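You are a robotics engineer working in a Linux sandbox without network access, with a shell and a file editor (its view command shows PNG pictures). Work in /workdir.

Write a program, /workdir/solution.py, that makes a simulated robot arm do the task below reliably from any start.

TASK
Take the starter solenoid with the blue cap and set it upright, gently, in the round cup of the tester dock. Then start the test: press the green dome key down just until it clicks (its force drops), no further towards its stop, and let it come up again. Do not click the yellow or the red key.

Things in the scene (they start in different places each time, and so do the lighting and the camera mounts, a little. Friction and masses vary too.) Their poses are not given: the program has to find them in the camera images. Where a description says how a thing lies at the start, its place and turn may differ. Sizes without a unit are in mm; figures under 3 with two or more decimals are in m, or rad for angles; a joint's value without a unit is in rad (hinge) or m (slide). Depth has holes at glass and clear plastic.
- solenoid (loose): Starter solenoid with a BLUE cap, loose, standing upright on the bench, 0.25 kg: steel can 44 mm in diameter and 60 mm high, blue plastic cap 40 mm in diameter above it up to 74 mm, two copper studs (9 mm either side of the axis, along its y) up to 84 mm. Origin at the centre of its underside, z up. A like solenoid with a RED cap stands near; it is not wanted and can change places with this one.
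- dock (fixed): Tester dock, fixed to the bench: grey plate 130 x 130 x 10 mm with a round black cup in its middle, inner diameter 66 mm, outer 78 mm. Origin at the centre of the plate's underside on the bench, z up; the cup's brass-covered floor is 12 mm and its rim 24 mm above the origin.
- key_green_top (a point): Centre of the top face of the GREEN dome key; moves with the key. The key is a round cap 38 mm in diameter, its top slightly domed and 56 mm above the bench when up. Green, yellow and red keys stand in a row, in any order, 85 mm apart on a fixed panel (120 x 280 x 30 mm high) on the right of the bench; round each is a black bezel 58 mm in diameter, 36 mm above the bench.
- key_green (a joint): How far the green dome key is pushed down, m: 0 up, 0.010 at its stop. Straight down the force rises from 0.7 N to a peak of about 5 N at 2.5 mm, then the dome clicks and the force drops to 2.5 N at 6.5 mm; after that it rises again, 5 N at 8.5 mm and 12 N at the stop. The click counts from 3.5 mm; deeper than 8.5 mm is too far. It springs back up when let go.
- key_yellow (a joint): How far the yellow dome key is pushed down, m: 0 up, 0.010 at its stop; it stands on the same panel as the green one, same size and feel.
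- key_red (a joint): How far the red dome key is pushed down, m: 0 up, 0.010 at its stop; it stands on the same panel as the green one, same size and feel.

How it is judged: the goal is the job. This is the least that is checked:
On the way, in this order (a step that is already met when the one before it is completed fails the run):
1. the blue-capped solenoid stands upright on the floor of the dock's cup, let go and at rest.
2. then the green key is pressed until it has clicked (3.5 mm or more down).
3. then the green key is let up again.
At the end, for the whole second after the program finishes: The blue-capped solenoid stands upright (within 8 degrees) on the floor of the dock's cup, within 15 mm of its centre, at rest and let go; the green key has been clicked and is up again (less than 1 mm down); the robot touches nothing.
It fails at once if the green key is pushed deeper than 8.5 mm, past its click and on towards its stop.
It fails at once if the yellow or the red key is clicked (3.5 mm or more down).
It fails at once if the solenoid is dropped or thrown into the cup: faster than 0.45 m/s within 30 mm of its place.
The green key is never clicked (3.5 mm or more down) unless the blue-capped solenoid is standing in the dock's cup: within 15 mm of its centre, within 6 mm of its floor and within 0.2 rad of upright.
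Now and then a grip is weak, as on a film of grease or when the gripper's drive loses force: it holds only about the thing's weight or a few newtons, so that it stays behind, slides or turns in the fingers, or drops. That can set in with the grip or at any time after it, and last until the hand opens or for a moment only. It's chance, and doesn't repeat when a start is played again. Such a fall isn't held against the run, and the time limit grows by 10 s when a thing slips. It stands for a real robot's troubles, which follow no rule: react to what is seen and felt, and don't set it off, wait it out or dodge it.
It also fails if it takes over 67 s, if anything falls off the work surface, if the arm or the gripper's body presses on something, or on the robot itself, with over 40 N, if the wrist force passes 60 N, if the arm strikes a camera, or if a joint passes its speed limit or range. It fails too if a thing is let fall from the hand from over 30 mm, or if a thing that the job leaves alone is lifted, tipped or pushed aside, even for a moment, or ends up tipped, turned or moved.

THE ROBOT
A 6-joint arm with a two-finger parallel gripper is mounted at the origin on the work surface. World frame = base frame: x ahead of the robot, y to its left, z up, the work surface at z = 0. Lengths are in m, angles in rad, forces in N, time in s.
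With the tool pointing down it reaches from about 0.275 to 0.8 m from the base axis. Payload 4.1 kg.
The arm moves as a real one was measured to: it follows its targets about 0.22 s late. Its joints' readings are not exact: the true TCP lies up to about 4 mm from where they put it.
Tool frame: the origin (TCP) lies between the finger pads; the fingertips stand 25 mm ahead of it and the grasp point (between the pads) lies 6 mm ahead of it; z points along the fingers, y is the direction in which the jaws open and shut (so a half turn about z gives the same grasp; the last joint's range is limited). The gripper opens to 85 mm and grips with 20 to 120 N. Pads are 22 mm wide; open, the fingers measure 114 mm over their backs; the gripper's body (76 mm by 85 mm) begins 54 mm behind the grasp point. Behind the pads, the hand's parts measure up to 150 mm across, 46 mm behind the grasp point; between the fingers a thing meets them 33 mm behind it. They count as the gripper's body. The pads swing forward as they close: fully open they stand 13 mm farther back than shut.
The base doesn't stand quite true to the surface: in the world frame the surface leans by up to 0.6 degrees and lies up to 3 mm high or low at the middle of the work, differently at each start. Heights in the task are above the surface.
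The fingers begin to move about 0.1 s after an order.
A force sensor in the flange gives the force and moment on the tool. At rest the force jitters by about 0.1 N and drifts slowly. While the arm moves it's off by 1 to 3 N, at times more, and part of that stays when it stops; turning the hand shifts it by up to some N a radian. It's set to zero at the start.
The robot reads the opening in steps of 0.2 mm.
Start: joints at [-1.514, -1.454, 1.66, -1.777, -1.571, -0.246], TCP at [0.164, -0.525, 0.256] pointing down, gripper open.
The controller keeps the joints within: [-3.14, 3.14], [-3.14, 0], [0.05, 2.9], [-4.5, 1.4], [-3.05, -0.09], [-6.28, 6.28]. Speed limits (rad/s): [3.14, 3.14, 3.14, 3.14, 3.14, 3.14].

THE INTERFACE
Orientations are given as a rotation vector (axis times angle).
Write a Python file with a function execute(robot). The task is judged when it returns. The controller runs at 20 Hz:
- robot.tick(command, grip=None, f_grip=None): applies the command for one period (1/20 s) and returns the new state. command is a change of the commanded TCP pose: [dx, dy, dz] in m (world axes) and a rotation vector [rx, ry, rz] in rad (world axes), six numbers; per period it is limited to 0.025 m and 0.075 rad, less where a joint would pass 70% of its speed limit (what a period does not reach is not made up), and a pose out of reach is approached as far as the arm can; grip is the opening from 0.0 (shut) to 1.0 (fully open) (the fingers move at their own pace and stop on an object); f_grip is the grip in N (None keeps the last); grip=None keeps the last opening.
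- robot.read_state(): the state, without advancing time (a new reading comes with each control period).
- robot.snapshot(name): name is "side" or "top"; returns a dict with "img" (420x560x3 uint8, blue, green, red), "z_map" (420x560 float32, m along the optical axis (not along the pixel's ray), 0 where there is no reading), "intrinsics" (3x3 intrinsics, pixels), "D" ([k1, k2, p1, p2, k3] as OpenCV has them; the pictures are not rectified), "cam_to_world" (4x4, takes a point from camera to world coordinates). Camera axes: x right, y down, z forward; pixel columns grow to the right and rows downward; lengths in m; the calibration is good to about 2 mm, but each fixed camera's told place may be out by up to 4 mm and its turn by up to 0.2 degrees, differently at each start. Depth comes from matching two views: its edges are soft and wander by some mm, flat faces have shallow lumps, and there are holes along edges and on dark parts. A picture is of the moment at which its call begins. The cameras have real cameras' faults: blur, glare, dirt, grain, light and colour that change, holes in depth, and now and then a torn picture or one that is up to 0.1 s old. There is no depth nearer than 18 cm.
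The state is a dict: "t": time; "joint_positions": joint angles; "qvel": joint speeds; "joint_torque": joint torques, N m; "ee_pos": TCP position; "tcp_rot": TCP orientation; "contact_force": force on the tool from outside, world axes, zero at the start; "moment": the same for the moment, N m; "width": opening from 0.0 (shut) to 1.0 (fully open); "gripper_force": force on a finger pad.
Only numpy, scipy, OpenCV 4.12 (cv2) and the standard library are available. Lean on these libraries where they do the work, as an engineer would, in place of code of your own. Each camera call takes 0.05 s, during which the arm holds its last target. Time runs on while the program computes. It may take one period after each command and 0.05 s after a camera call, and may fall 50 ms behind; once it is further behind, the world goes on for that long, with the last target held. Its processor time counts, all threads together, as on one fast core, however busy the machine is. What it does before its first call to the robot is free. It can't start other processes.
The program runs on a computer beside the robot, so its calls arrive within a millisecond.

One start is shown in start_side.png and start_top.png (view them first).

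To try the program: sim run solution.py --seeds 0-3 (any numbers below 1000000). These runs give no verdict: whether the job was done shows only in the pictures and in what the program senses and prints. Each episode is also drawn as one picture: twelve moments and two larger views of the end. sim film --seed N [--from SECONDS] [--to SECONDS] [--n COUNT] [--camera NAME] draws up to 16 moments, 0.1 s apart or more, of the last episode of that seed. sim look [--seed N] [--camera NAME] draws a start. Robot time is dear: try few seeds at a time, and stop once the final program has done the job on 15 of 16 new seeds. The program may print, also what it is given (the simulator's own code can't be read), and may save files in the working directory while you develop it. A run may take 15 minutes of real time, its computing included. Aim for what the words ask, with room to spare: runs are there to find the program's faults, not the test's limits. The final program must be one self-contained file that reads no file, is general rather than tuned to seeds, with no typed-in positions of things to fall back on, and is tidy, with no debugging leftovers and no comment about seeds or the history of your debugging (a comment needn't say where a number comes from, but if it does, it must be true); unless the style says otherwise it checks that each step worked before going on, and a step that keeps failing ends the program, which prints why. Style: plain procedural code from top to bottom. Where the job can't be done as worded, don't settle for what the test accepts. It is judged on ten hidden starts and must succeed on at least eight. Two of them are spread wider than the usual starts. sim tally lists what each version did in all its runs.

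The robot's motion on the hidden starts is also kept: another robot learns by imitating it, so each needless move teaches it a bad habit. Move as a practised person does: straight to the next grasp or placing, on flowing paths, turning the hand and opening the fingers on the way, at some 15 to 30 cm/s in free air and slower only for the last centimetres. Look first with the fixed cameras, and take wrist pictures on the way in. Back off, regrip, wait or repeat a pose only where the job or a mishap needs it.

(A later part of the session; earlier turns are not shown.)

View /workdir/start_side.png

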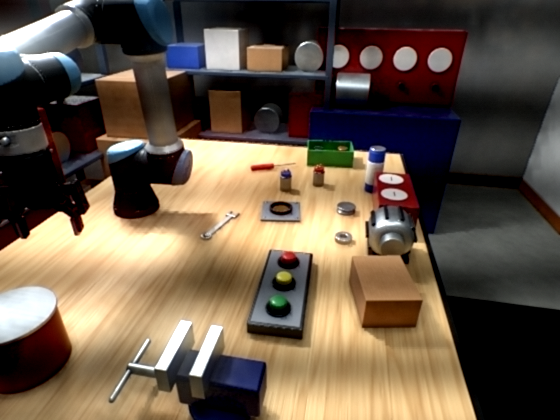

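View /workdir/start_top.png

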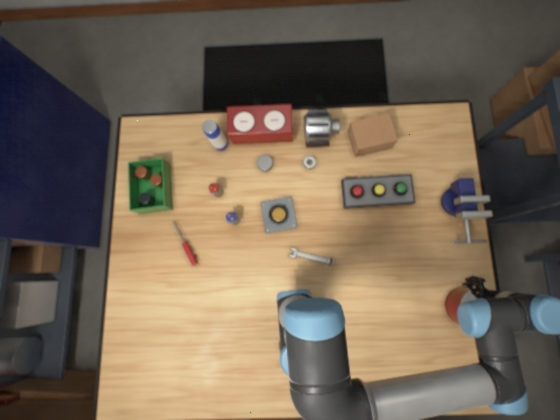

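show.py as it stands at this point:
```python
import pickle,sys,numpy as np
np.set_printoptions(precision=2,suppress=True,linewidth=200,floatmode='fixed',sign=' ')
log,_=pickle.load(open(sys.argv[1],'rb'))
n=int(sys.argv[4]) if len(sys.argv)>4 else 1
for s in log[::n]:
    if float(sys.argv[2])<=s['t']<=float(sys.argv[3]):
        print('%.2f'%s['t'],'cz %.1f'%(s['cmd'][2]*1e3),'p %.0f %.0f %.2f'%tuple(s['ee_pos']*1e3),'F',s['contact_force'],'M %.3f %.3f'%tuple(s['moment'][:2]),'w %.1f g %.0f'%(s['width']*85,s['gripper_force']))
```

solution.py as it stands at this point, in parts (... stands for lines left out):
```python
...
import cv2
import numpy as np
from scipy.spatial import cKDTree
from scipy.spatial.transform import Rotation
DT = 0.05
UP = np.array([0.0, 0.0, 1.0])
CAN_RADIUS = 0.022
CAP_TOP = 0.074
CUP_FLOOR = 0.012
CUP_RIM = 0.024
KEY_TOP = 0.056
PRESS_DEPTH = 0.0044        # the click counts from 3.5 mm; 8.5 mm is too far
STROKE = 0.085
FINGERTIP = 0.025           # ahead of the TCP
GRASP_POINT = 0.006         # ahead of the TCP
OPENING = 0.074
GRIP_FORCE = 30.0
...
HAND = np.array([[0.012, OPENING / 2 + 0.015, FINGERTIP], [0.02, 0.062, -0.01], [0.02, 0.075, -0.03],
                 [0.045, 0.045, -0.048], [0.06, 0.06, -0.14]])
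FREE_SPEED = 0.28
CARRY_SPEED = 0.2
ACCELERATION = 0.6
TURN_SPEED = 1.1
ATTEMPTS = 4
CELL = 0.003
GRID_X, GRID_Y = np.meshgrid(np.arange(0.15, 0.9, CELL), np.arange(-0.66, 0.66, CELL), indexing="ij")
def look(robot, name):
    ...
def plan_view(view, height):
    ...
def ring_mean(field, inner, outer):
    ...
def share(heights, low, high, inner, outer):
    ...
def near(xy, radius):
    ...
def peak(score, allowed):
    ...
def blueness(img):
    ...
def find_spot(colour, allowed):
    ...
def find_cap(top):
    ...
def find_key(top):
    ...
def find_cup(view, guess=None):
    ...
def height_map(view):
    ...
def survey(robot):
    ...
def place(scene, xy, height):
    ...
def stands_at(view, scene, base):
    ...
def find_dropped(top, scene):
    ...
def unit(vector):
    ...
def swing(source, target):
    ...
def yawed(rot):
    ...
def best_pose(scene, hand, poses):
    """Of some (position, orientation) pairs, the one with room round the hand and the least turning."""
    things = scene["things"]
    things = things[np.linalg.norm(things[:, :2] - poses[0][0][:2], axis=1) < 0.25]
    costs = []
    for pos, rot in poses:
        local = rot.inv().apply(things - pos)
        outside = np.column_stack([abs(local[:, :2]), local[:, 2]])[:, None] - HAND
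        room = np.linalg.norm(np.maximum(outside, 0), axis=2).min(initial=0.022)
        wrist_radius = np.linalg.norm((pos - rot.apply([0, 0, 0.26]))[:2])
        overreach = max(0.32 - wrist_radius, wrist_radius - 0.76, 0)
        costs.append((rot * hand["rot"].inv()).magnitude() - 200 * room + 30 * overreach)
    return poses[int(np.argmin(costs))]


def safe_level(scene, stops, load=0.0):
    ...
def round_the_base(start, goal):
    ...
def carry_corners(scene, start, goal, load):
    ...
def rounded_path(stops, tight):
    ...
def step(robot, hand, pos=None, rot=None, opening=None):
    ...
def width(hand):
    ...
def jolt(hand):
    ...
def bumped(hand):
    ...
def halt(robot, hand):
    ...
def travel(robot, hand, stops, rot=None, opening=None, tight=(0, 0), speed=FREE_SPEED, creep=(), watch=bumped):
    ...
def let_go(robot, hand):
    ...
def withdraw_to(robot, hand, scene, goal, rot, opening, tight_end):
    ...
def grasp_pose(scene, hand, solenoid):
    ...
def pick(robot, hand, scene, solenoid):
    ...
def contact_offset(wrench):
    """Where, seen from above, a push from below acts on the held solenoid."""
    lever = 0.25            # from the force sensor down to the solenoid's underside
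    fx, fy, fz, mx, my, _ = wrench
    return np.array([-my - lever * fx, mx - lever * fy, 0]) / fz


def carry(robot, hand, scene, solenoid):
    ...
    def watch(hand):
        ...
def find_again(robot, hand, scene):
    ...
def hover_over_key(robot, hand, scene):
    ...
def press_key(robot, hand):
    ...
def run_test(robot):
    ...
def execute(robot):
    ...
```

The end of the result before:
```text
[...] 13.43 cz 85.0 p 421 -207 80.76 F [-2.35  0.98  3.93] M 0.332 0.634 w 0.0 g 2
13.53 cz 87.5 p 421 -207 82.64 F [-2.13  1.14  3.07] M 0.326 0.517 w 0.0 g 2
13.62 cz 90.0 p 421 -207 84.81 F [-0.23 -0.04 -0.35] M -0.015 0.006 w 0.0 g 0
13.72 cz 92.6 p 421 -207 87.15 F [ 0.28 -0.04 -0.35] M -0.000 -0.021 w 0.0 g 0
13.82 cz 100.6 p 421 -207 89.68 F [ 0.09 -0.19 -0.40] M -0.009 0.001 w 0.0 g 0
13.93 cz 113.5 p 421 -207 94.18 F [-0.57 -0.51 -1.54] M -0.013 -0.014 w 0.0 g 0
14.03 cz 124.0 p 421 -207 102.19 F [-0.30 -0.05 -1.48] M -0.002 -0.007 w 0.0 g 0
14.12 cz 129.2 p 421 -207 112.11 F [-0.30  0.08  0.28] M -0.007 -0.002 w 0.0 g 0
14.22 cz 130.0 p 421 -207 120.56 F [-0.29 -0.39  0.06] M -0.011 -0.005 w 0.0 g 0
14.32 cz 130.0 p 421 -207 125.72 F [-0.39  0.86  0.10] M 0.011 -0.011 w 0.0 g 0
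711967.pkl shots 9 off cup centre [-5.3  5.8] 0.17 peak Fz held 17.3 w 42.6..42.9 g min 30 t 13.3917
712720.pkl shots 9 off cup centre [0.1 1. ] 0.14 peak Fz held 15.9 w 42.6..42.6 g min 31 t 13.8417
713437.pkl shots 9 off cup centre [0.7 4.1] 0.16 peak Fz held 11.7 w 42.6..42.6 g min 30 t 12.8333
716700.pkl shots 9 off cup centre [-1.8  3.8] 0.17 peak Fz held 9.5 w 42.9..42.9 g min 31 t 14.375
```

```bash
cd /workdir; cat > ev2.py <<'E'
import pickle,sys,glob,numpy as np,cv2,solution as S,per
class Rb:
    def __init__(s,shots): s.q=list(shots)
    def snapshot(s,n):
        i=next(i for i,x in enumerate(s.q) if x[1]==n); return s.q.pop(i)[2]
o=[]
for f in sorted(glob.glob('logs/*.pkl'))[-8:]:
    log,shots=pickle.load(open(f,'rb')); sc,so=S.survey(Rb(shots)); r=Rb(shots); t0=S.look(r,'top'); t1=S.look(r,'top')
    col=[]
    for v,p,h,rad in ((t0,so['base'],.07,20),(t0,sc['cup'],.018,36),(t1,sc['cup'],.082,20)):
        p=p[:2]-sc['shift']
        gx,gy=np.meshgrid(p[0]+np.linspace(.06,-.06,300),p[1]+np.linspace(.06,-.06,300),indexing='ij')
        im=cv2.remap(v['img'],*per.pixels(v,gx,gy,h),cv2.INTER_CUBIC); im=np.clip(im*130/np.median(im[...,2]),0,255).astype(np.uint8)
        cv2.circle(im,(150,150),int(rad*2.5),(0,255,0),1);col.append(im)
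    o.append(np.vstack(col)); print(so['base'],sc['cup'],sc['shift'])
cv2.imwrite('pics/C.png',np.hstack(o))
E
python3 ev2.py
```

View /workdir/pics/C.png

```text
[0.35338222 0.2872713  0.0022344 ] [0.43376878 0.12442684 0.01338324] [4.34155211e-04 9.31187721e-05]
[0.60270827 0.29385116 0.0034904 ] [0.40645887 0.22630113 0.0147115 ] [-0.00052209 -0.00011727]
[ 4.24027701e-01  2.48409954e-01 -2.06229983e-04] [0.47665854 0.14732397 0.01168215] [7.77772386e-05 1.61968800e-05]
[0.37182169 0.35669009 0.00077654] [0.59447547 0.05618586 0.01166778] [0.00158781 0.00016675]
```

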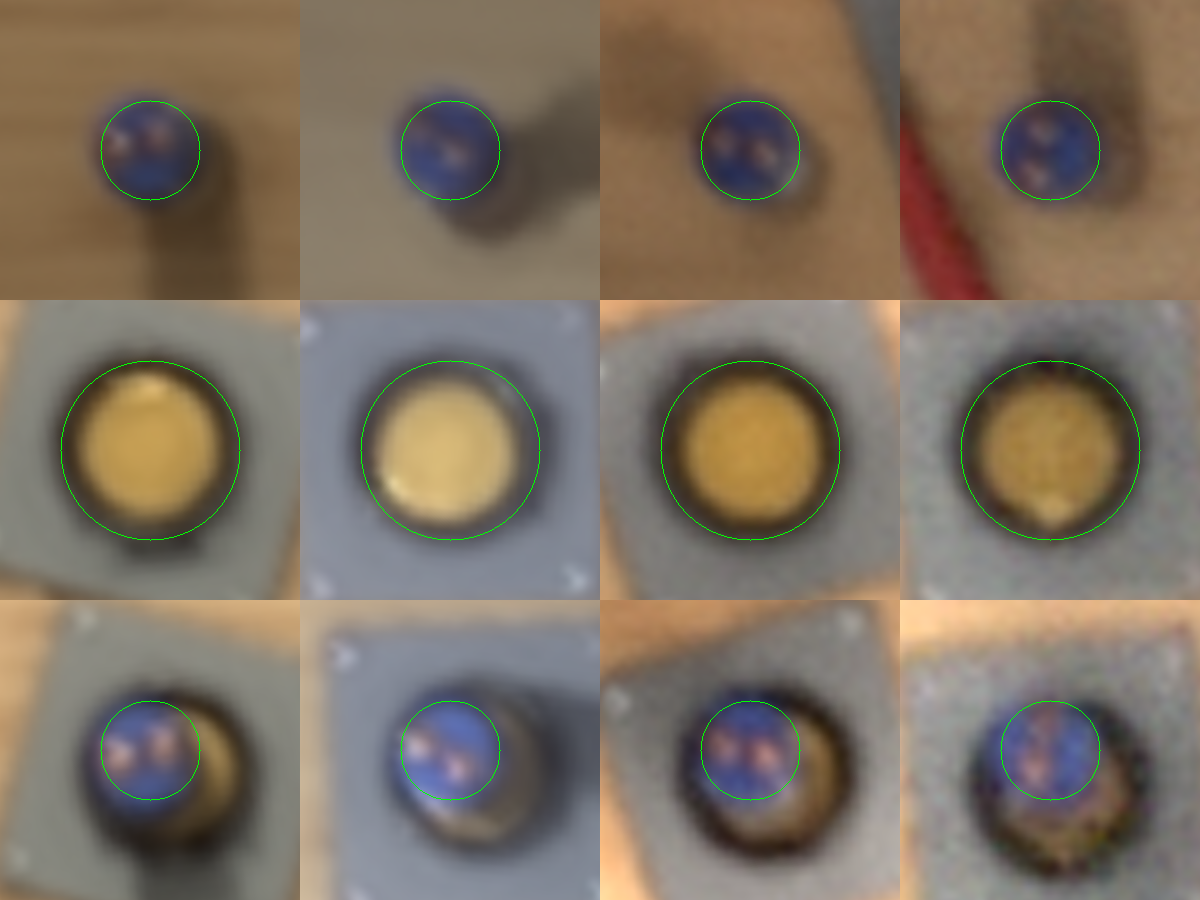

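```bash
cd /workdir; python3 - <<'E'
s=open('solution.py').read()
s=s.replace("lever = 0.25 ","lever = 0.31 ").replace("rot.apply([0, 0, 0.26])","rot.apply([0, 0, 0.33])").replace("max(0.32 - wrist_radius, wrist_radius - 0.76, 0)","max(0.3 - wrist_radius, wrist_radius - 0.78, 0)")
open('solution.py','w').write(s)
E
cat > faults.py <<'E'

_survey=survey; G={'n':0}
def survey(robot):
    sc,so=_survey(robot); G['cup']=sc['cup'].copy(); G['so']=so['base'].copy(); print('start',so['base'].round(3),'cup',sc['cup'].round(3))
    if MODE=='rim': sc['cup']=sc['cup']+[0.009,0.011,0]
    return sc,so
_fd=find_dropped
def find_dropped(t,s):
    r=_fd(t,s); print('dropped:',r and (r['base'].round(3),r['axis'].round(2))); return r
_carry=carry
def carry(r,h,*a):
    print('carry t=%.1f w=%.1f'%(h['state']['t'],width(h)*1e3)); x=_carry(r,h,*a); print(' ->',x,'t=%.1f'%h['state']['t'],'w=%.1f'%(width(h)*1e3),h['pos'].round(4)); return x
def fault(robot,log,c,grip,f):
    if not log or G.get('done'): return c,grip,f
    s=log[-1]; p=s['ee_pos']; held=s['gripper_force']>15
    d=np.linalg.norm(p[:2]-G['cup'][:2]); d0=np.linalg.norm(p[:2]-G['so'][:2])
    trig={'behind':held and c[2]>0,'mid':held and d0>0.07,'edge':held and d<0.075,'edge2':held and d<0.05,'slide':held and d0>0.03,'rim':False}[MODE]
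    if trig or G['n']:
        G['n']+=1
        if G['n']>{'behind':7,'slide':1}.get(MODE,3): G['done']=1; return c,0.0,f
        return c,(0.046 if MODE!='slide' else 0.0445)/0.085,f
    return c,grip,f
E
cat > f.sh <<'E'
(cat solution.py; echo "MODE='$1'"; cat faults.py wrap.py) > dev_$1.py; sim run dev_$1.py --seeds $2-$2 | grep -v '^1 run'
E
rm logs/*; sh f.sh behind 9; sh f.sh mid 10; sh f.sh edge 11; sh f.sh rim 0
```

```text
seed 9: ran (18.38 s, 0.13 s of it while the program computed)
  peaks (forces smoothed over 0.04 s; joint_speed as a share of its limit): {'wrist_N': 31.65, 'joint_speed': 0.22}
  printed:
    start [ 0.628  0.271 -0.002] cup [0.565 0.116 0.011]
    carry t=5.3 w=42.6
    the solenoid slipped in the fingers
     -> start t=7.6 w=37.9 [0.6276 0.2711 0.088 ]
    the solenoid stayed behind; gripping it again
    carry t=9.0 w=42.6
     -> cup t=11.6 w=42.2 [0.5654 0.1161 0.0821]
    pressed the green key 4.3 mm down with 14.1 N; it is up again
    /workdir/logs/1799215808150.pkl end t=17.1
seed 9 drawn, picture: /workdir/pics/film_21_9.png
seed 10: stopped at 16.56 s: the arm or the gripper's body pressed on something with over 40 N (16.56 s, 0.08 s of it while the program computed)
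  peaks (forces smoothed over 0.04 s; joint_speed as a share of its limit): {'wrist_N': 29.02, 'joint_speed': 0.58}
  printed:
    start [0.57  0.303 0.003] cup [0.441 0.176 0.015]
    carry t=5.2 w=42.6
    the solenoid slipped in the fingers
     -> cup t=8.2 w=3.5 [0.4424 0.1769 0.1312]
    the solenoid is not seen standing in the cup
    dropped: (array([0.361, 0.157, 0.026]), array([-0.81, -0.59,  0.  ]))
    dropped: (array([0.363, 0.155, 0.023]), array([-0.86, -0.5 ,  0.1 ]))
    /workdir/logs/1799215850193.pkl end t=16.5
seed 10 drawn, picture: /workdir/pics/film_22_10.png
seed 11: ran (16.11 s, 0.16 s of it while the program computed)
  peaks (forces smoothed over 0.04 s; joint_speed as a share of its limit): {'wrist_N': 18.79, 'joint_speed': 0.26}
  printed:
    start [ 0.496  0.274 -0.001] cup [0.616 0.006 0.012]
    carry t=5.1 w=42.6
    the solenoid slipped in the fingers
     -> cup t=9.5 w=35.8 [0.6156 0.0058 0.1066]
    pressed the green key 4.2 mm down with 13.3 N; it is up again
    /workdir/logs/1799215881683.pkl end t=14.8
seed 11 drawn, picture: /workdir/pics/film_23_11.png
seed 0: ran (57.01 s, 0.26 s of it while the program computed)
  peaks (forces smoothed over 0.04 s; joint_speed as a share of its limit): {'wrist_N': 21.38, 'joint_speed': 0.35}
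  printed:
    start [0.562 0.446 0.004] cup [ 0.562 -0.011  0.013]
    carry t=5.8 w=42.6
    the solenoid may have met the cup's rim
     -> cup t=11.2 w=42.6 [5.642e-01 5.000e-04 8.950e-02]
    the solenoid is not seen standing in the cup
    dropped: (array([ 0.475, -0.06 ,  0.021]), array([-0.08, -1.  ,  0.03]))
    dropped: (array([ 0.476, -0.059,  0.024]), array([-0.1 , -0.99, -0.05]))
    carry t=19.1 w=43.5
    the solenoid may have met the cup's rim
     -> cup t=23.9 w=43.3 [0.573  0.019  0.0748]
    the solenoid is not seen standing in the cup
    dropped: (array([0.57 , 0.016, 0.042]), array([-0.42, -0.91,  0.02]))
    dropped: (array([0.57 , 0.016, 0.043]), array([-0.4 , -0.91,  0.07]))
    carry t=32.5 w=42.9
    the solenoid may have met the cup's rim
     -> cup t=37.0 w=42.9 [0.5675 0.017  0.077 ]
    the solenoid is not seen standing in the cup
    dropped: (array([ 0.588, -0.097,  0.02 ]), array([-0.43, -0.9 ,  0.06]))
    dropped: (array([ 0.589, -0.098,  0.018]), array([-0.44, -0.89,  0.1 ]))
    carry t=45.4 w=43.5
    the solenoid may have met the cup's rim
     -> cup t=50.2 w=43.3 [0.572  0.0189 0.0741]
    the solenoid is not seen standing in the cup
    dropped: (array([0.573, 0.013, 0.042]), array([-0.4 , -0.91,  0.06]))
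    dropped: (array([0.573, 0.013, 0.042]), array([-0.42, -0.91,  0.07]))
    stopped: the solenoid is not in the cup after 4 attempts
    /workdir/logs/1799216019478.pkl end t=55.3
seed 0 drawn, picture: /workdir/pics/film_24_0.png
```

View /workdir/pics/film_22_10.png

View /workdir/pics/film_24_0.png

```bash
cd /workdir; echo behind; python3 show.py logs/1799215808150.pkl 5.2 9.3 2; echo mid; python3 show.py logs/1799215850193.pkl 6.2 8.4; echo rim; python3 show.py logs/1799216019478.pkl 9.4 11.4; python3 - <<'E'
import pickle
log,_=pickle.load(open('logs/1799215850193.pkl','rb'))
for s in log[-50::4]: print(s['t'],s['joint_positions'].round(2),s['ee_pos'].round(3),s['contact_force'].round(1))
E
```

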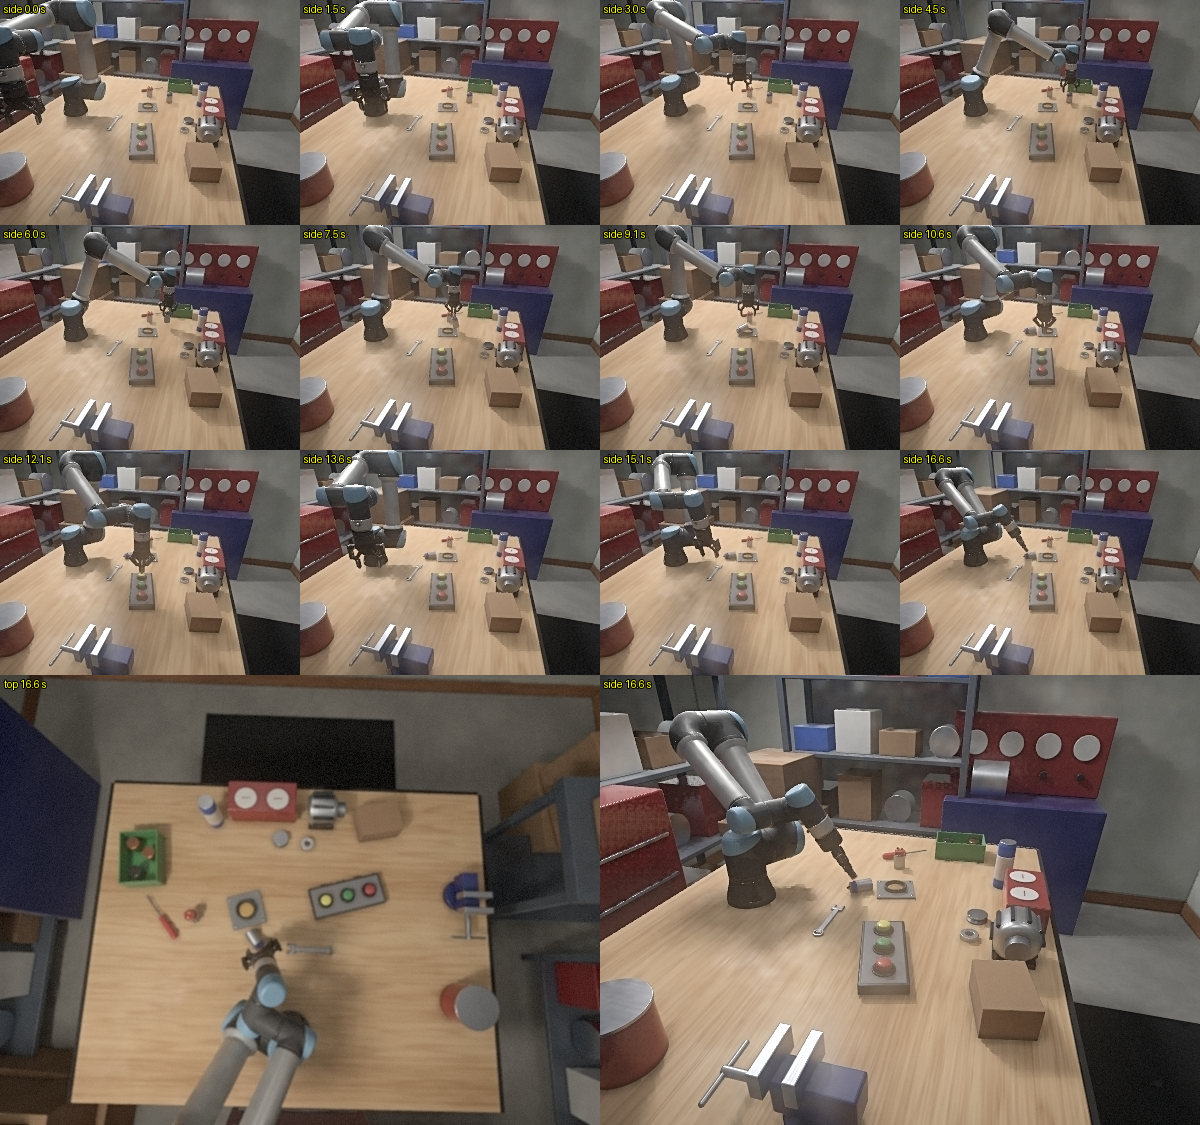

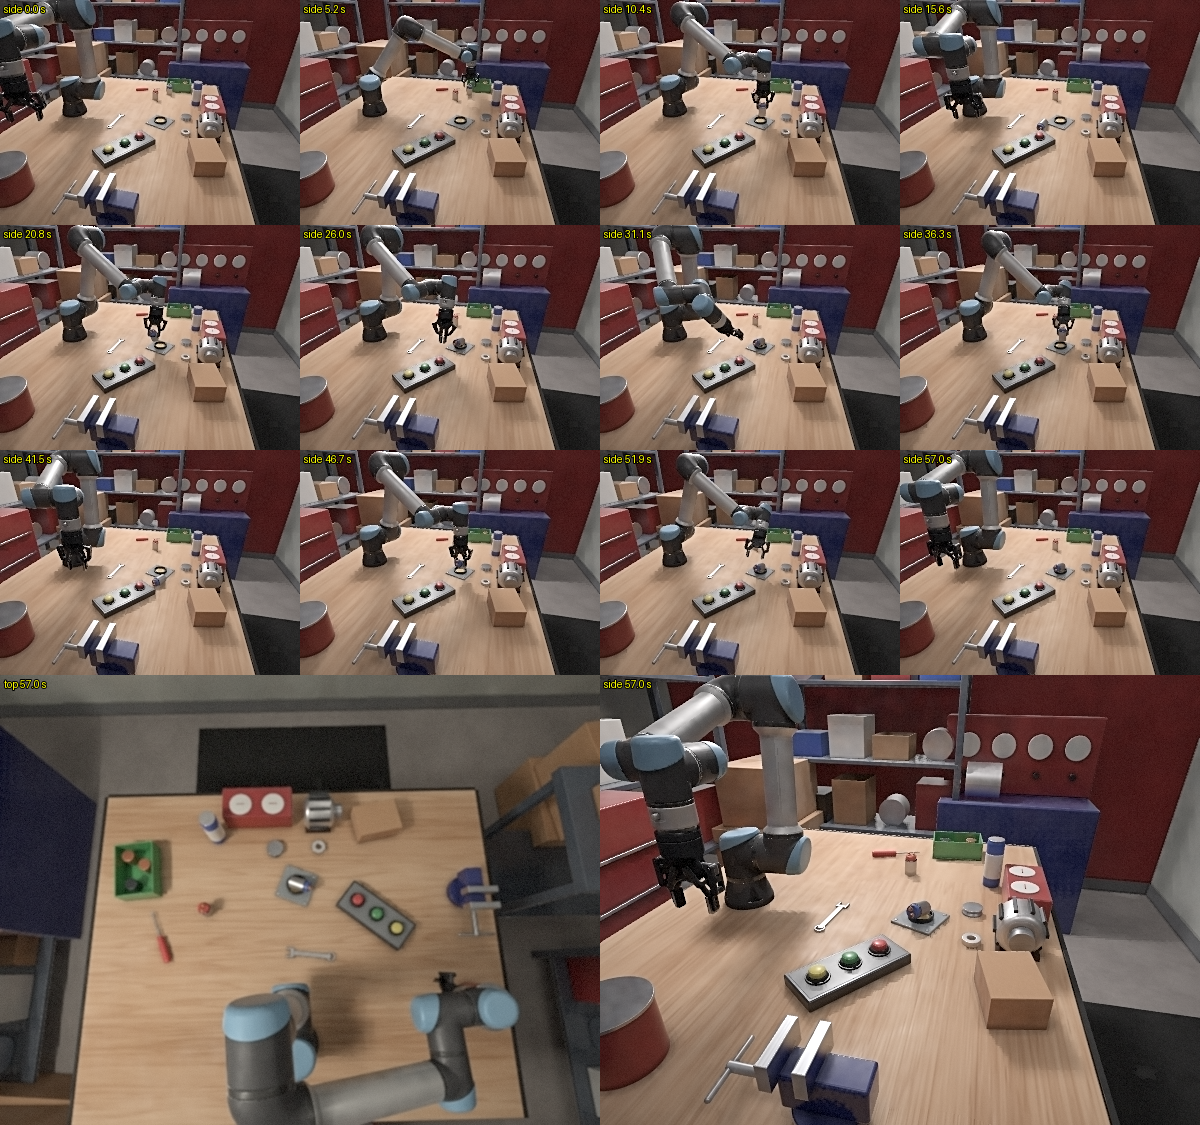

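```text
behind
5.28 cz 62.0 p 628 271 62.59 F [-0.76  0.06  4.61] M -0.075 0.199 w 42.6 g 32
5.38 cz 65.0 p 628 271 62.62 F [-0.06 -0.36  3.56] M -0.045 0.081 w 42.6 g 32
5.48 cz 73.8 p 628 271 63.19 F [-0.24 -0.18 -0.69] M -0.009 -0.003 w 46.0 g 0
5.58 cz 88.5 p 627 271 67.27 F [ 0.15 -0.12 -0.80] M -0.024 -0.002 w 46.0 g 0
5.68 cz 101.8 p 628 271 75.94 F [ 0.07 -1.42 -1.30] M -0.028 0.006 w 46.0 g 0
5.78 cz 110.2 p 628 271 87.57 F [ 0.44 -0.74 -0.67] M 0.012 -0.011 w 40.1 g 0
5.88 cz 110.2 p 627 270 98.11 F [ 0.26  0.42 -2.44] M -0.016 0.001 w 37.9 g 32
5.98 cz 110.2 p 626 268 104.77 F [ 0.16  0.19 -2.12] M -0.037 0.011 w 37.9 g 32
6.08 cz 110.2 p 626 267 107.82 F [ 0.06 -0.43 -2.43] M -0.023 -0.002 w 37.9 g 32
6.18 cz 110.2 p 626 267 109.10 F [-0.40 -0.08 -2.90] M -0.026 0.002 w 37.9 g 32
6.28 cz 110.1 p 626 267 109.62 F [-0.11 -0.21 -2.91] M -0.050 0.016 w 37.9 g 32
6.38 cz 108.5 p 626 268 109.78 F [-0.46 -0.52 -3.16] M -0.019 0.005 w 37.9 g 32
6.48 cz 106.3 p 627 269 109.26 F [ 0.61 -0.62 -2.32] M 0.025 -0.004 w 37.9 g 32
6.58 cz 104.1 p 627 270 107.92 F [-0.19  0.19 -2.57] M 0.002 0.010 w 37.9 g 32
6.68 cz 101.9 p 627 271 106.10 F [-0.14 -0.10 -2.38] M 0.012 -0.015 w 37.9 g 32
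6.78 cz 99.7 p 627 271 104.07 F [-0.04 -0.45 -2.38] M -0.002 -0.003 w 37.9 g 32
6.88 cz 97.5 p 627 271 101.94 F [-0.24 -0.38 -1.94] M 0.004 -0.007 w 37.9 g 32
6.98 cz 95.3 p 627 271 99.77 F [-0.36  0.17 -1.43] M 0.015 -0.001 w 37.9 g 32
7.08 cz 93.1 p 627 271 97.58 F [ 0.32 -0.46 -2.68] M -0.005 -0.008 w 37.9 g 32
7.18 cz 90.9 p 627 271 95.40 F [ 0.21 -0.53 -1.66] M 0.014 -0.009 w 37.9 g 32
7.28 cz 88.7 p 627 271 93.20 F [-0.22 -0.35 -2.35] M -0.009 -0.008 w 37.9 g 32
7.38 cz 86.5 p 627 271 91.01 F [ 0.31 -0.79 -2.03] M 0.006 -0.012 w 37.9 g 32
7.48 cz 84.3 p 627 271 88.81 F [-0.49 -0.69 -2.18] M -0.002 -0.001 w 37.9 g 32
7.58 cz 88.0 p 628 271 87.77 F [-4.10 -1.29 19.64] M -0.338 1.265 w 37.9 g 34
7.68 cz 88.0 p 628 271 87.89 F [-2.18 -0.44 13.91] M -0.177 0.642 w 37.9 g 33
7.78 cz 88.0 p 628 271 87.62 F [-0.53 -0.15 -0.15] M -0.002 0.024 w 43.9 g 0
7.88 cz 88.0 p 628 271 87.60 F [-0.48 -0.49 -0.05] M 0.006 -0.010 w 58.5 g 0
8.13 cz 85.0 p 628 271 87.89 F [-0.42 -0.13 -0.37] M 0.007 -0.003 w 74.1 g 0
8.23 cz 76.7 p 628 271 86.89 F [ 0.12 -0.20 -0.10] M -0.005 -0.011 w 74.1 g 0
8.33 cz 68.7 p 628 271 82.97 F [-0.23 -0.32  0.51] M 0.006 -0.017 w 74.1 g 0
8.43 cz 62.9 p 628 271 76.67 F [-0.33 -0.51 -0.36] M -0.000 -0.010 w 74.1 g 0
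8.53 cz 62.0 p 628 271 70.19 F [-0.62 -0.42  0.35] M -0.006 -0.015 w 74.1 g 0
8.63 cz 62.0 p 628 271 65.71 F [-0.43  0.54 -0.21] M 0.007 -0.017 w 74.1 g 0
8.73 cz 62.0 p 628 271 63.59 F [-0.21  0.24  0.29] M 0.006 -0.013 w 74.1 g 0
8.83 cz 62.0 p 628 271 62.68 F [-0.20 -0.24 -0.15] M 0.005 -0.008 w 61.2 g 0
8.93 cz 62.0 p 628 271 62.30 F [ 0.10 -0.11  0.06] M 0.009 -0.010 w 46.4 g 0
9.03 cz 62.0 p 628 271 62.52 F [-0.02  0.20  3.81] M -0.040 0.153 w 42.6 g 32
9.13 cz 65.0 p 628 271 62.53 F [ 0.11 -0.24  2.67] M 0.000 -0.001 w 42.6 g 32
9.23 cz 73.8 p 627 271 63.05 F [ 0.17 -0.44 -2.86] M -0.009 0.009 w 42.6 g 31
mid
6.23 cz 120.7 p 529 262 120.13 F [-0.15 -0.53 -2.45] M 0.005 -0.012 w 42.6 g 31
6.28 cz 120.7 p 522 255 120.44 F [ 0.63 -1.17 -3.32] M 0.001 -0.016 w 42.6 g 31
6.33 cz 120.7 p 515 248 120.65 F [ 0.43  0.78 -3.57] M 0.009 -0.003 w 42.6 g 31
6.38 cz 120.7 p 508 241 120.78 F [ 0.35 -0.38 -3.03] M -0.018 -0.005 w 42.6 g 31
6.43 cz 120.7 p 501 234 120.89 F [-0.55 -0.77 -1.74] M -0.005 -0.007 w 42.6 g 31
6.48 cz 120.5 p 494 227 121.03 F [ 0.44  0.04 -0.02] M -0.002 -0.012 w 45.8 g 0
6.53 cz 119.6 p 487 220 121.16 F [-0.13  0.79 -0.46] M -0.012 0.000 w 46.0 g 0
6.58 cz 117.8 p 480 214 121.12 F [-0.51  1.05 -0.78] M -0.008 0.011 w 46.0 g 0
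6.63 cz 115.0 p 473 207 120.81 F [ 0.87  0.84 -0.18] M -0.027 0.005 w 40.1 g 0
6.68 cz 118.1 p 467 200 120.13 F [ 1.40 -1.16 -0.35] M -0.056 -0.018 w 32.9 g 0
6.73 cz 120.8 p 461 195 119.05 F [-2.28 -2.22 -0.61] M -0.293 0.285 w 25.4 g 0
6.78 cz 120.8 p 460 194 118.77 F [-1.58 -1.58 -0.28] M -0.223 0.222 w 17.9 g 0
6.83 cz 120.8 p 463 196 119.14 F [-0.11  0.02  0.02] M 0.001 -0.057 w 10.4 g 0
6.88 cz 120.8 p 465 199 119.67 F [ 0.02  0.36 -1.18] M 0.034 0.009 w 4.0 g 29
6.93 cz 120.8 p 468 201 119.94 F [-0.26 -0.60 -1.46] M 0.008 0.052 w 3.7 g 28
6.98 cz 120.8 p 469 203 120.13 F [-0.02  0.25 -2.31] M 0.021 0.002 w 3.7 g 28
7.03 cz 120.8 p 471 204 120.31 F [-0.02 -0.44 -2.01] M 0.010 -0.003 w 3.7 g 28
7.08 cz 120.8 p 471 205 120.40 F [-0.62 -0.69 -2.33] M -0.015 -0.002 w 3.5 g 28
7.13 cz 121.7 p 472 206 120.46 F [-0.32 -0.28 -2.35] M -0.015 0.007 w 3.5 g 28
7.18 cz 123.8 p 472 206 120.54 F [-0.12 -0.08 -2.67] M -0.027 -0.001 w 3.5 g 28
7.23 cz 127.5 p 473 206 120.86 F [-0.31 -0.62 -2.88] M -0.023 0.003 w 3.5 g 28
7.28 cz 132.6 p 473 206 121.67 F [-0.61 -1.03 -2.94] M -0.031 0.011 w 3.5 g 28
7.33 cz 136.7 p 473 206 123.28 F [-0.26 -0.14 -2.90] M -0.034 0.025 w 3.5 g 28
7.38 cz 139.3 p 473 206 125.75 F [-0.20  0.21 -3.11] M -0.059 0.006 w 3.5 g 28
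7.43 cz 140.5 p 473 206 128.75 F [-0.35 -0.45 -3.48] M -0.023 -0.012 w 3.5 g 28
7.48 cz 140.8 p 473 206 131.77 F [ 0.25  0.53 -2.74] M 0.001 -0.021 w 3.5 g 28
7.53 cz 140.8 p 472 206 134.39 F [ 0.06  0.54 -1.48] M 0.018 -0.083 w 3.5 g 28
7.58 cz 140.8 p 471 204 136.35 F [ 0.17  1.11 -2.56] M 0.037 -0.078 w 3.5 g 28
7.63 cz 140.8 p 468 202 137.83 F [ 1.03  0.56 -2.43] M 0.053 -0.068 w 3.5 g 28
7.68 cz 140.8 p 465 199 138.84 F [ 1.56  0.11 -2.30] M 0.019 -0.045 w 3.5 g 28
7.73 cz 140.5 p 461 195 139.53 F [ 0.32  0.35 -1.44] M -0.016 0.008 w 3.5 g 28
7.78 cz 139.2 p 457 191 139.98 F [ 0.13  0.43 -1.91] M -0.072 0.055 w 3.5 g 28
7.83 cz 136.6 p 453 187 140.14 F [ 0.17 -0.62 -2.03] M -0.088 0.082 w 3.5 g 28
7.88 cz 132.6 p 450 184 139.86 F [-0.88 -0.83 -1.54] M -0.116 0.103 w 3.5 g 28
7.93 cz 129.4 p 447 182 138.91 F [-0.22 -0.83 -1.64] M -0.124 0.118 w 3.5 g 28
7.98 cz 127.8 p 445 180 137.20 F [-0.38 -1.11 -1.83] M -0.102 0.096 w 3.5 g 28
8.03 cz 126.7 p 444 178 135.02 F [-0.39 -0.43 -2.24] M -0.071 0.087 w 3.5 g 28
8.08 cz 125.6 p 443 178 132.82 F [ 0.06 -0.11 -1.63] M -0.114 0.083 w 3.5 g 28
8.13 cz 124.5 p 442 177 131.23 F [-1.90 -5.01 14.90] M -1.403 0.472 w 3.5 g 32
8.18 cz 131.2 p 443 176 130.28 F [-2.76 -9.00 27.69] M -2.468 0.799 w 3.5 g 35
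8.23 cz 131.2 p 443 176 129.90 F [ -3.03 -10.83  29.47] M -2.803 0.832 w 3.5 g 36
8.28 cz 131.2 p 443 176 130.13 F [-2.49 -8.31 22.94] M -2.144 0.650 w 3.5 g 35
8.33 cz 131.2 p 443 176 130.53 F [-2.05 -6.07 17.19] M -1.614 0.473 w 3.5 g 34
8.38 cz 131.2 p 443 176 130.65 F [-0.12  0.68 -0.09] M 0.067 0.045 w 9.4 g 0
rim
9.43 cz 89.7 p 572 0 89.34 F [-4.16 -0.23 18.22] M -0.057 0.842 w 42.6 g 33
9.47 cz 89.7 p 572 0 89.27 F [-4.32  0.03 20.22] M 0.041 0.957 w 42.6 g 33
9.53 cz 90.5 p 572 0 89.41 F [-1.46  0.43 12.50] M 0.189 0.190 w 42.6 g 33
9.57 cz 89.4 p 572 0 89.55 F [ 1.83  0.56  5.02] M 0.221 -0.668 w 42.6 g 32
9.62 cz 89.4 p 572 0 89.63 F [ 1.25  0.35  3.21] M 0.108 -0.425 w 42.6 g 32
9.68 cz 90.3 p 572 0 89.65 F [ 0.32 -0.19  2.79] M 0.103 -0.303 w 42.6 g 32
9.72 cz 89.7 p 572 0 89.68 F [-0.24  0.32  1.66] M 0.144 -0.123 w 42.6 g 31
9.78 cz 89.7 p 572 0 89.71 F [-0.01  0.20  0.71] M 0.162 -0.159 w 42.6 g 31
9.82 cz 90.5 p 572 0 89.71 F [ 0.28  0.05  0.15] M 0.148 -0.147 w 42.6 g 31
9.88 cz 92.6 p 572 0 89.75 F [ 0.22  0.31 -0.81] M 0.096 -0.156 w 42.6 g 31
9.93 cz 96.3 p 572 0 89.88 F [ 0.23 -0.15 -3.37] M -0.001 0.001 w 42.6 g 31
9.97 cz 101.5 p 572 0 90.54 F [-0.83 -0.03 -3.57] M 0.000 0.013 w 42.6 g 31
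10.03 cz 107.1 p 571 0 92.07 F [-0.41  0.89 -5.12] M 0.016 0.026 w 42.6 g 31
10.07 cz 111.2 p 571 0 94.61 F [-0.32  0.75 -4.00] M 0.014 0.020 w 42.6 g 31
10.12 cz 113.8 p 572 0 97.98 F [ 0.34  0.90 -4.44] M 0.026 -0.006 w 42.6 g 31
10.18 cz 114.6 p 572 0 101.68 F [ 0.03  0.39 -3.53] M -0.001 -0.009 w 42.6 g 31
10.22 cz 113.8 p 571 0 105.20 F [-0.50  0.68 -2.92] M 0.002 -0.055 w 42.6 g 31
10.28 cz 111.3 p 570 0 108.03 F [-0.04 -0.56 -2.83] M 0.001 -0.039 w 42.6 g 31
10.32 cz 107.2 p 569 0 109.83 F [ 0.18  0.31 -2.41] M 0.010 -0.008 w 42.6 g 31
10.38 cz 102.7 p 568 0 110.38 F [ 0.12  0.10 -2.47] M 0.023 0.024 w 42.6 g 31
10.43 cz 99.7 p 567 0 109.65 F [ 0.49  0.21 -2.32] M 0.031 0.026 w 42.6 g 31
10.47 cz 98.1 p 566 0 107.86 F [ 0.42  0.15 -2.39] M 0.035 0.008 w 42.6 g 31
10.53 cz 97.0 p 565 1 105.55 F [-0.19 -0.15 -2.65] M 0.014 0.020 w 42.6 g 31
10.57 cz 95.9 p 565 1 103.25 F [-0.32 -0.13 -2.54] M 0.017 0.009 w 42.6 g 31
10.62 cz 94.8 p 565 1 101.23 F [ 0.22 -0.17 -2.60] M 0.020 0.003 w 42.6 g 31
10.68 cz 93.7 p 565 1 99.47 F [ 0.03  0.00 -2.30] M 0.013 0.009 w 42.6 g 31
10.72 cz 92.6 p 564 1 97.89 F [-0.12 -0.26 -2.65] M 0.024 0.003 w 42.6 g 31
10.78 cz 91.5 p 564 1 96.50 F [-0.47 -0.01 -2.52] M 0.019 -0.004 w 42.6 g 31
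10.82 cz 90.4 p 564 1 95.21 F [-0.24 -0.51 -2.71] M 0.011 -0.002 w 42.6 g 31
10.88 cz 89.3 p 564 1 93.99 F [-0.23  0.08 -2.64] M 0.020 -0.001 w 42.6 g 31
10.93 cz 88.2 p 564 1 92.81 F [-0.13 -0.08 -3.27] M 0.021 0.003 w 42.6 g 31
10.97 cz 87.1 p 564 1 91.66 F [ 0.13 -0.37 -2.78] M 0.008 -0.010 w 42.6 g 31
11.03 cz 86.1 p 564 1 90.54 F [-0.09 -0.00 -2.52] M 0.019 0.005 w 42.6 g 31
11.07 cz 85.0 p 564 1 89.47 F [-1.19 -1.18  3.88] M -0.328 0.156 w 42.6 g 32
11.12 cz 89.5 p 565 0 88.95 F [-4.35 -3.64 14.99] M -0.775 1.096 w 42.6 g 33
11.18 cz 89.5 p 565 -0 88.73 F [-6.37 -4.13 17.79] M -0.888 1.579 w 42.6 g 33
11.22 cz 89.5 p 565 0 88.87 F [-4.37 -2.28 13.43] M -0.454 1.202 w 42.6 g 33
11.28 cz 89.5 p 565 0 89.07 F [-3.75 -1.14  9.10] M -0.175 0.795 w 42.6 g 32
11.32 cz 89.5 p 564 0 88.96 F [-0.82  0.12 -0.06] M 0.004 0.023 w 48.7 g 0
11.38 cz 89.5 p 564 0 88.94 F [-1.15 -0.67 -0.86] M -0.071 0.184 w 55.7 g 0
14.0833 [-1.33 -1.68  1.98 -1.88 -1.57 -0.06] [ 0.231 -0.384  0.22 ] [-0.5 -0.9 -0.2]
14.2833 [-1.31 -1.7   2.01 -1.88 -1.57 -0.03] [ 0.239 -0.368  0.217] [-0.5 -0.4  1.1]
14.4833 [-1.25 -1.74  2.06 -1.87 -1.56  0.07] [ 0.256 -0.333  0.211] [-0.4 -1.  -0.8]
14.6833 [-1.17 -1.79  2.11 -1.86 -1.53  0.24] [ 0.279 -0.286  0.202] [ 0.2  0.9 -0.4]
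14.8833 [-1.09 -1.82  2.16 -1.85 -1.47  0.45] [ 0.302 -0.237  0.194] [0.9 0.7 0.3]
15.0833 [-1.01 -1.86  2.21 -1.85 -1.4   0.7 ] [ 0.325 -0.187  0.185] [ 0.9 -0.2  1.5]
15.2833 [-0.93 -1.9   2.27 -1.89 -1.32  0.96] [ 0.344 -0.136  0.176] [ 0.9  2.  -0.9]
15.4833 [-0.85 -1.95  2.35 -1.96 -1.25  1.24] [ 0.358 -0.083  0.166] [2.2 2.3 0.7]
15.6833 [-0.76 -2.02  2.45 -2.05 -1.19  1.5 ] [ 0.362 -0.032  0.158] [1.1 1.3 2.6]
15.8833 [-0.7  -2.12  2.54 -2.1  -1.15  1.71] [0.351 0.011 0.151] [4.4 2.  0.3]
16.0833 [-0.67 -2.27  2.63 -2.08 -1.13  1.86] [0.327 0.048 0.145] [4.1 0.7 2. ]
16.2833 [-0.61 -2.42  2.72 -2.09 -1.12  2.01] [0.303 0.083 0.13 ] [3.8 2.6 1.7]
16.4833 [-0.5  -2.36  2.8  -2.29 -1.14  2.17] [0.298 0.106 0.104] [2.9 2.6 1.2]
```

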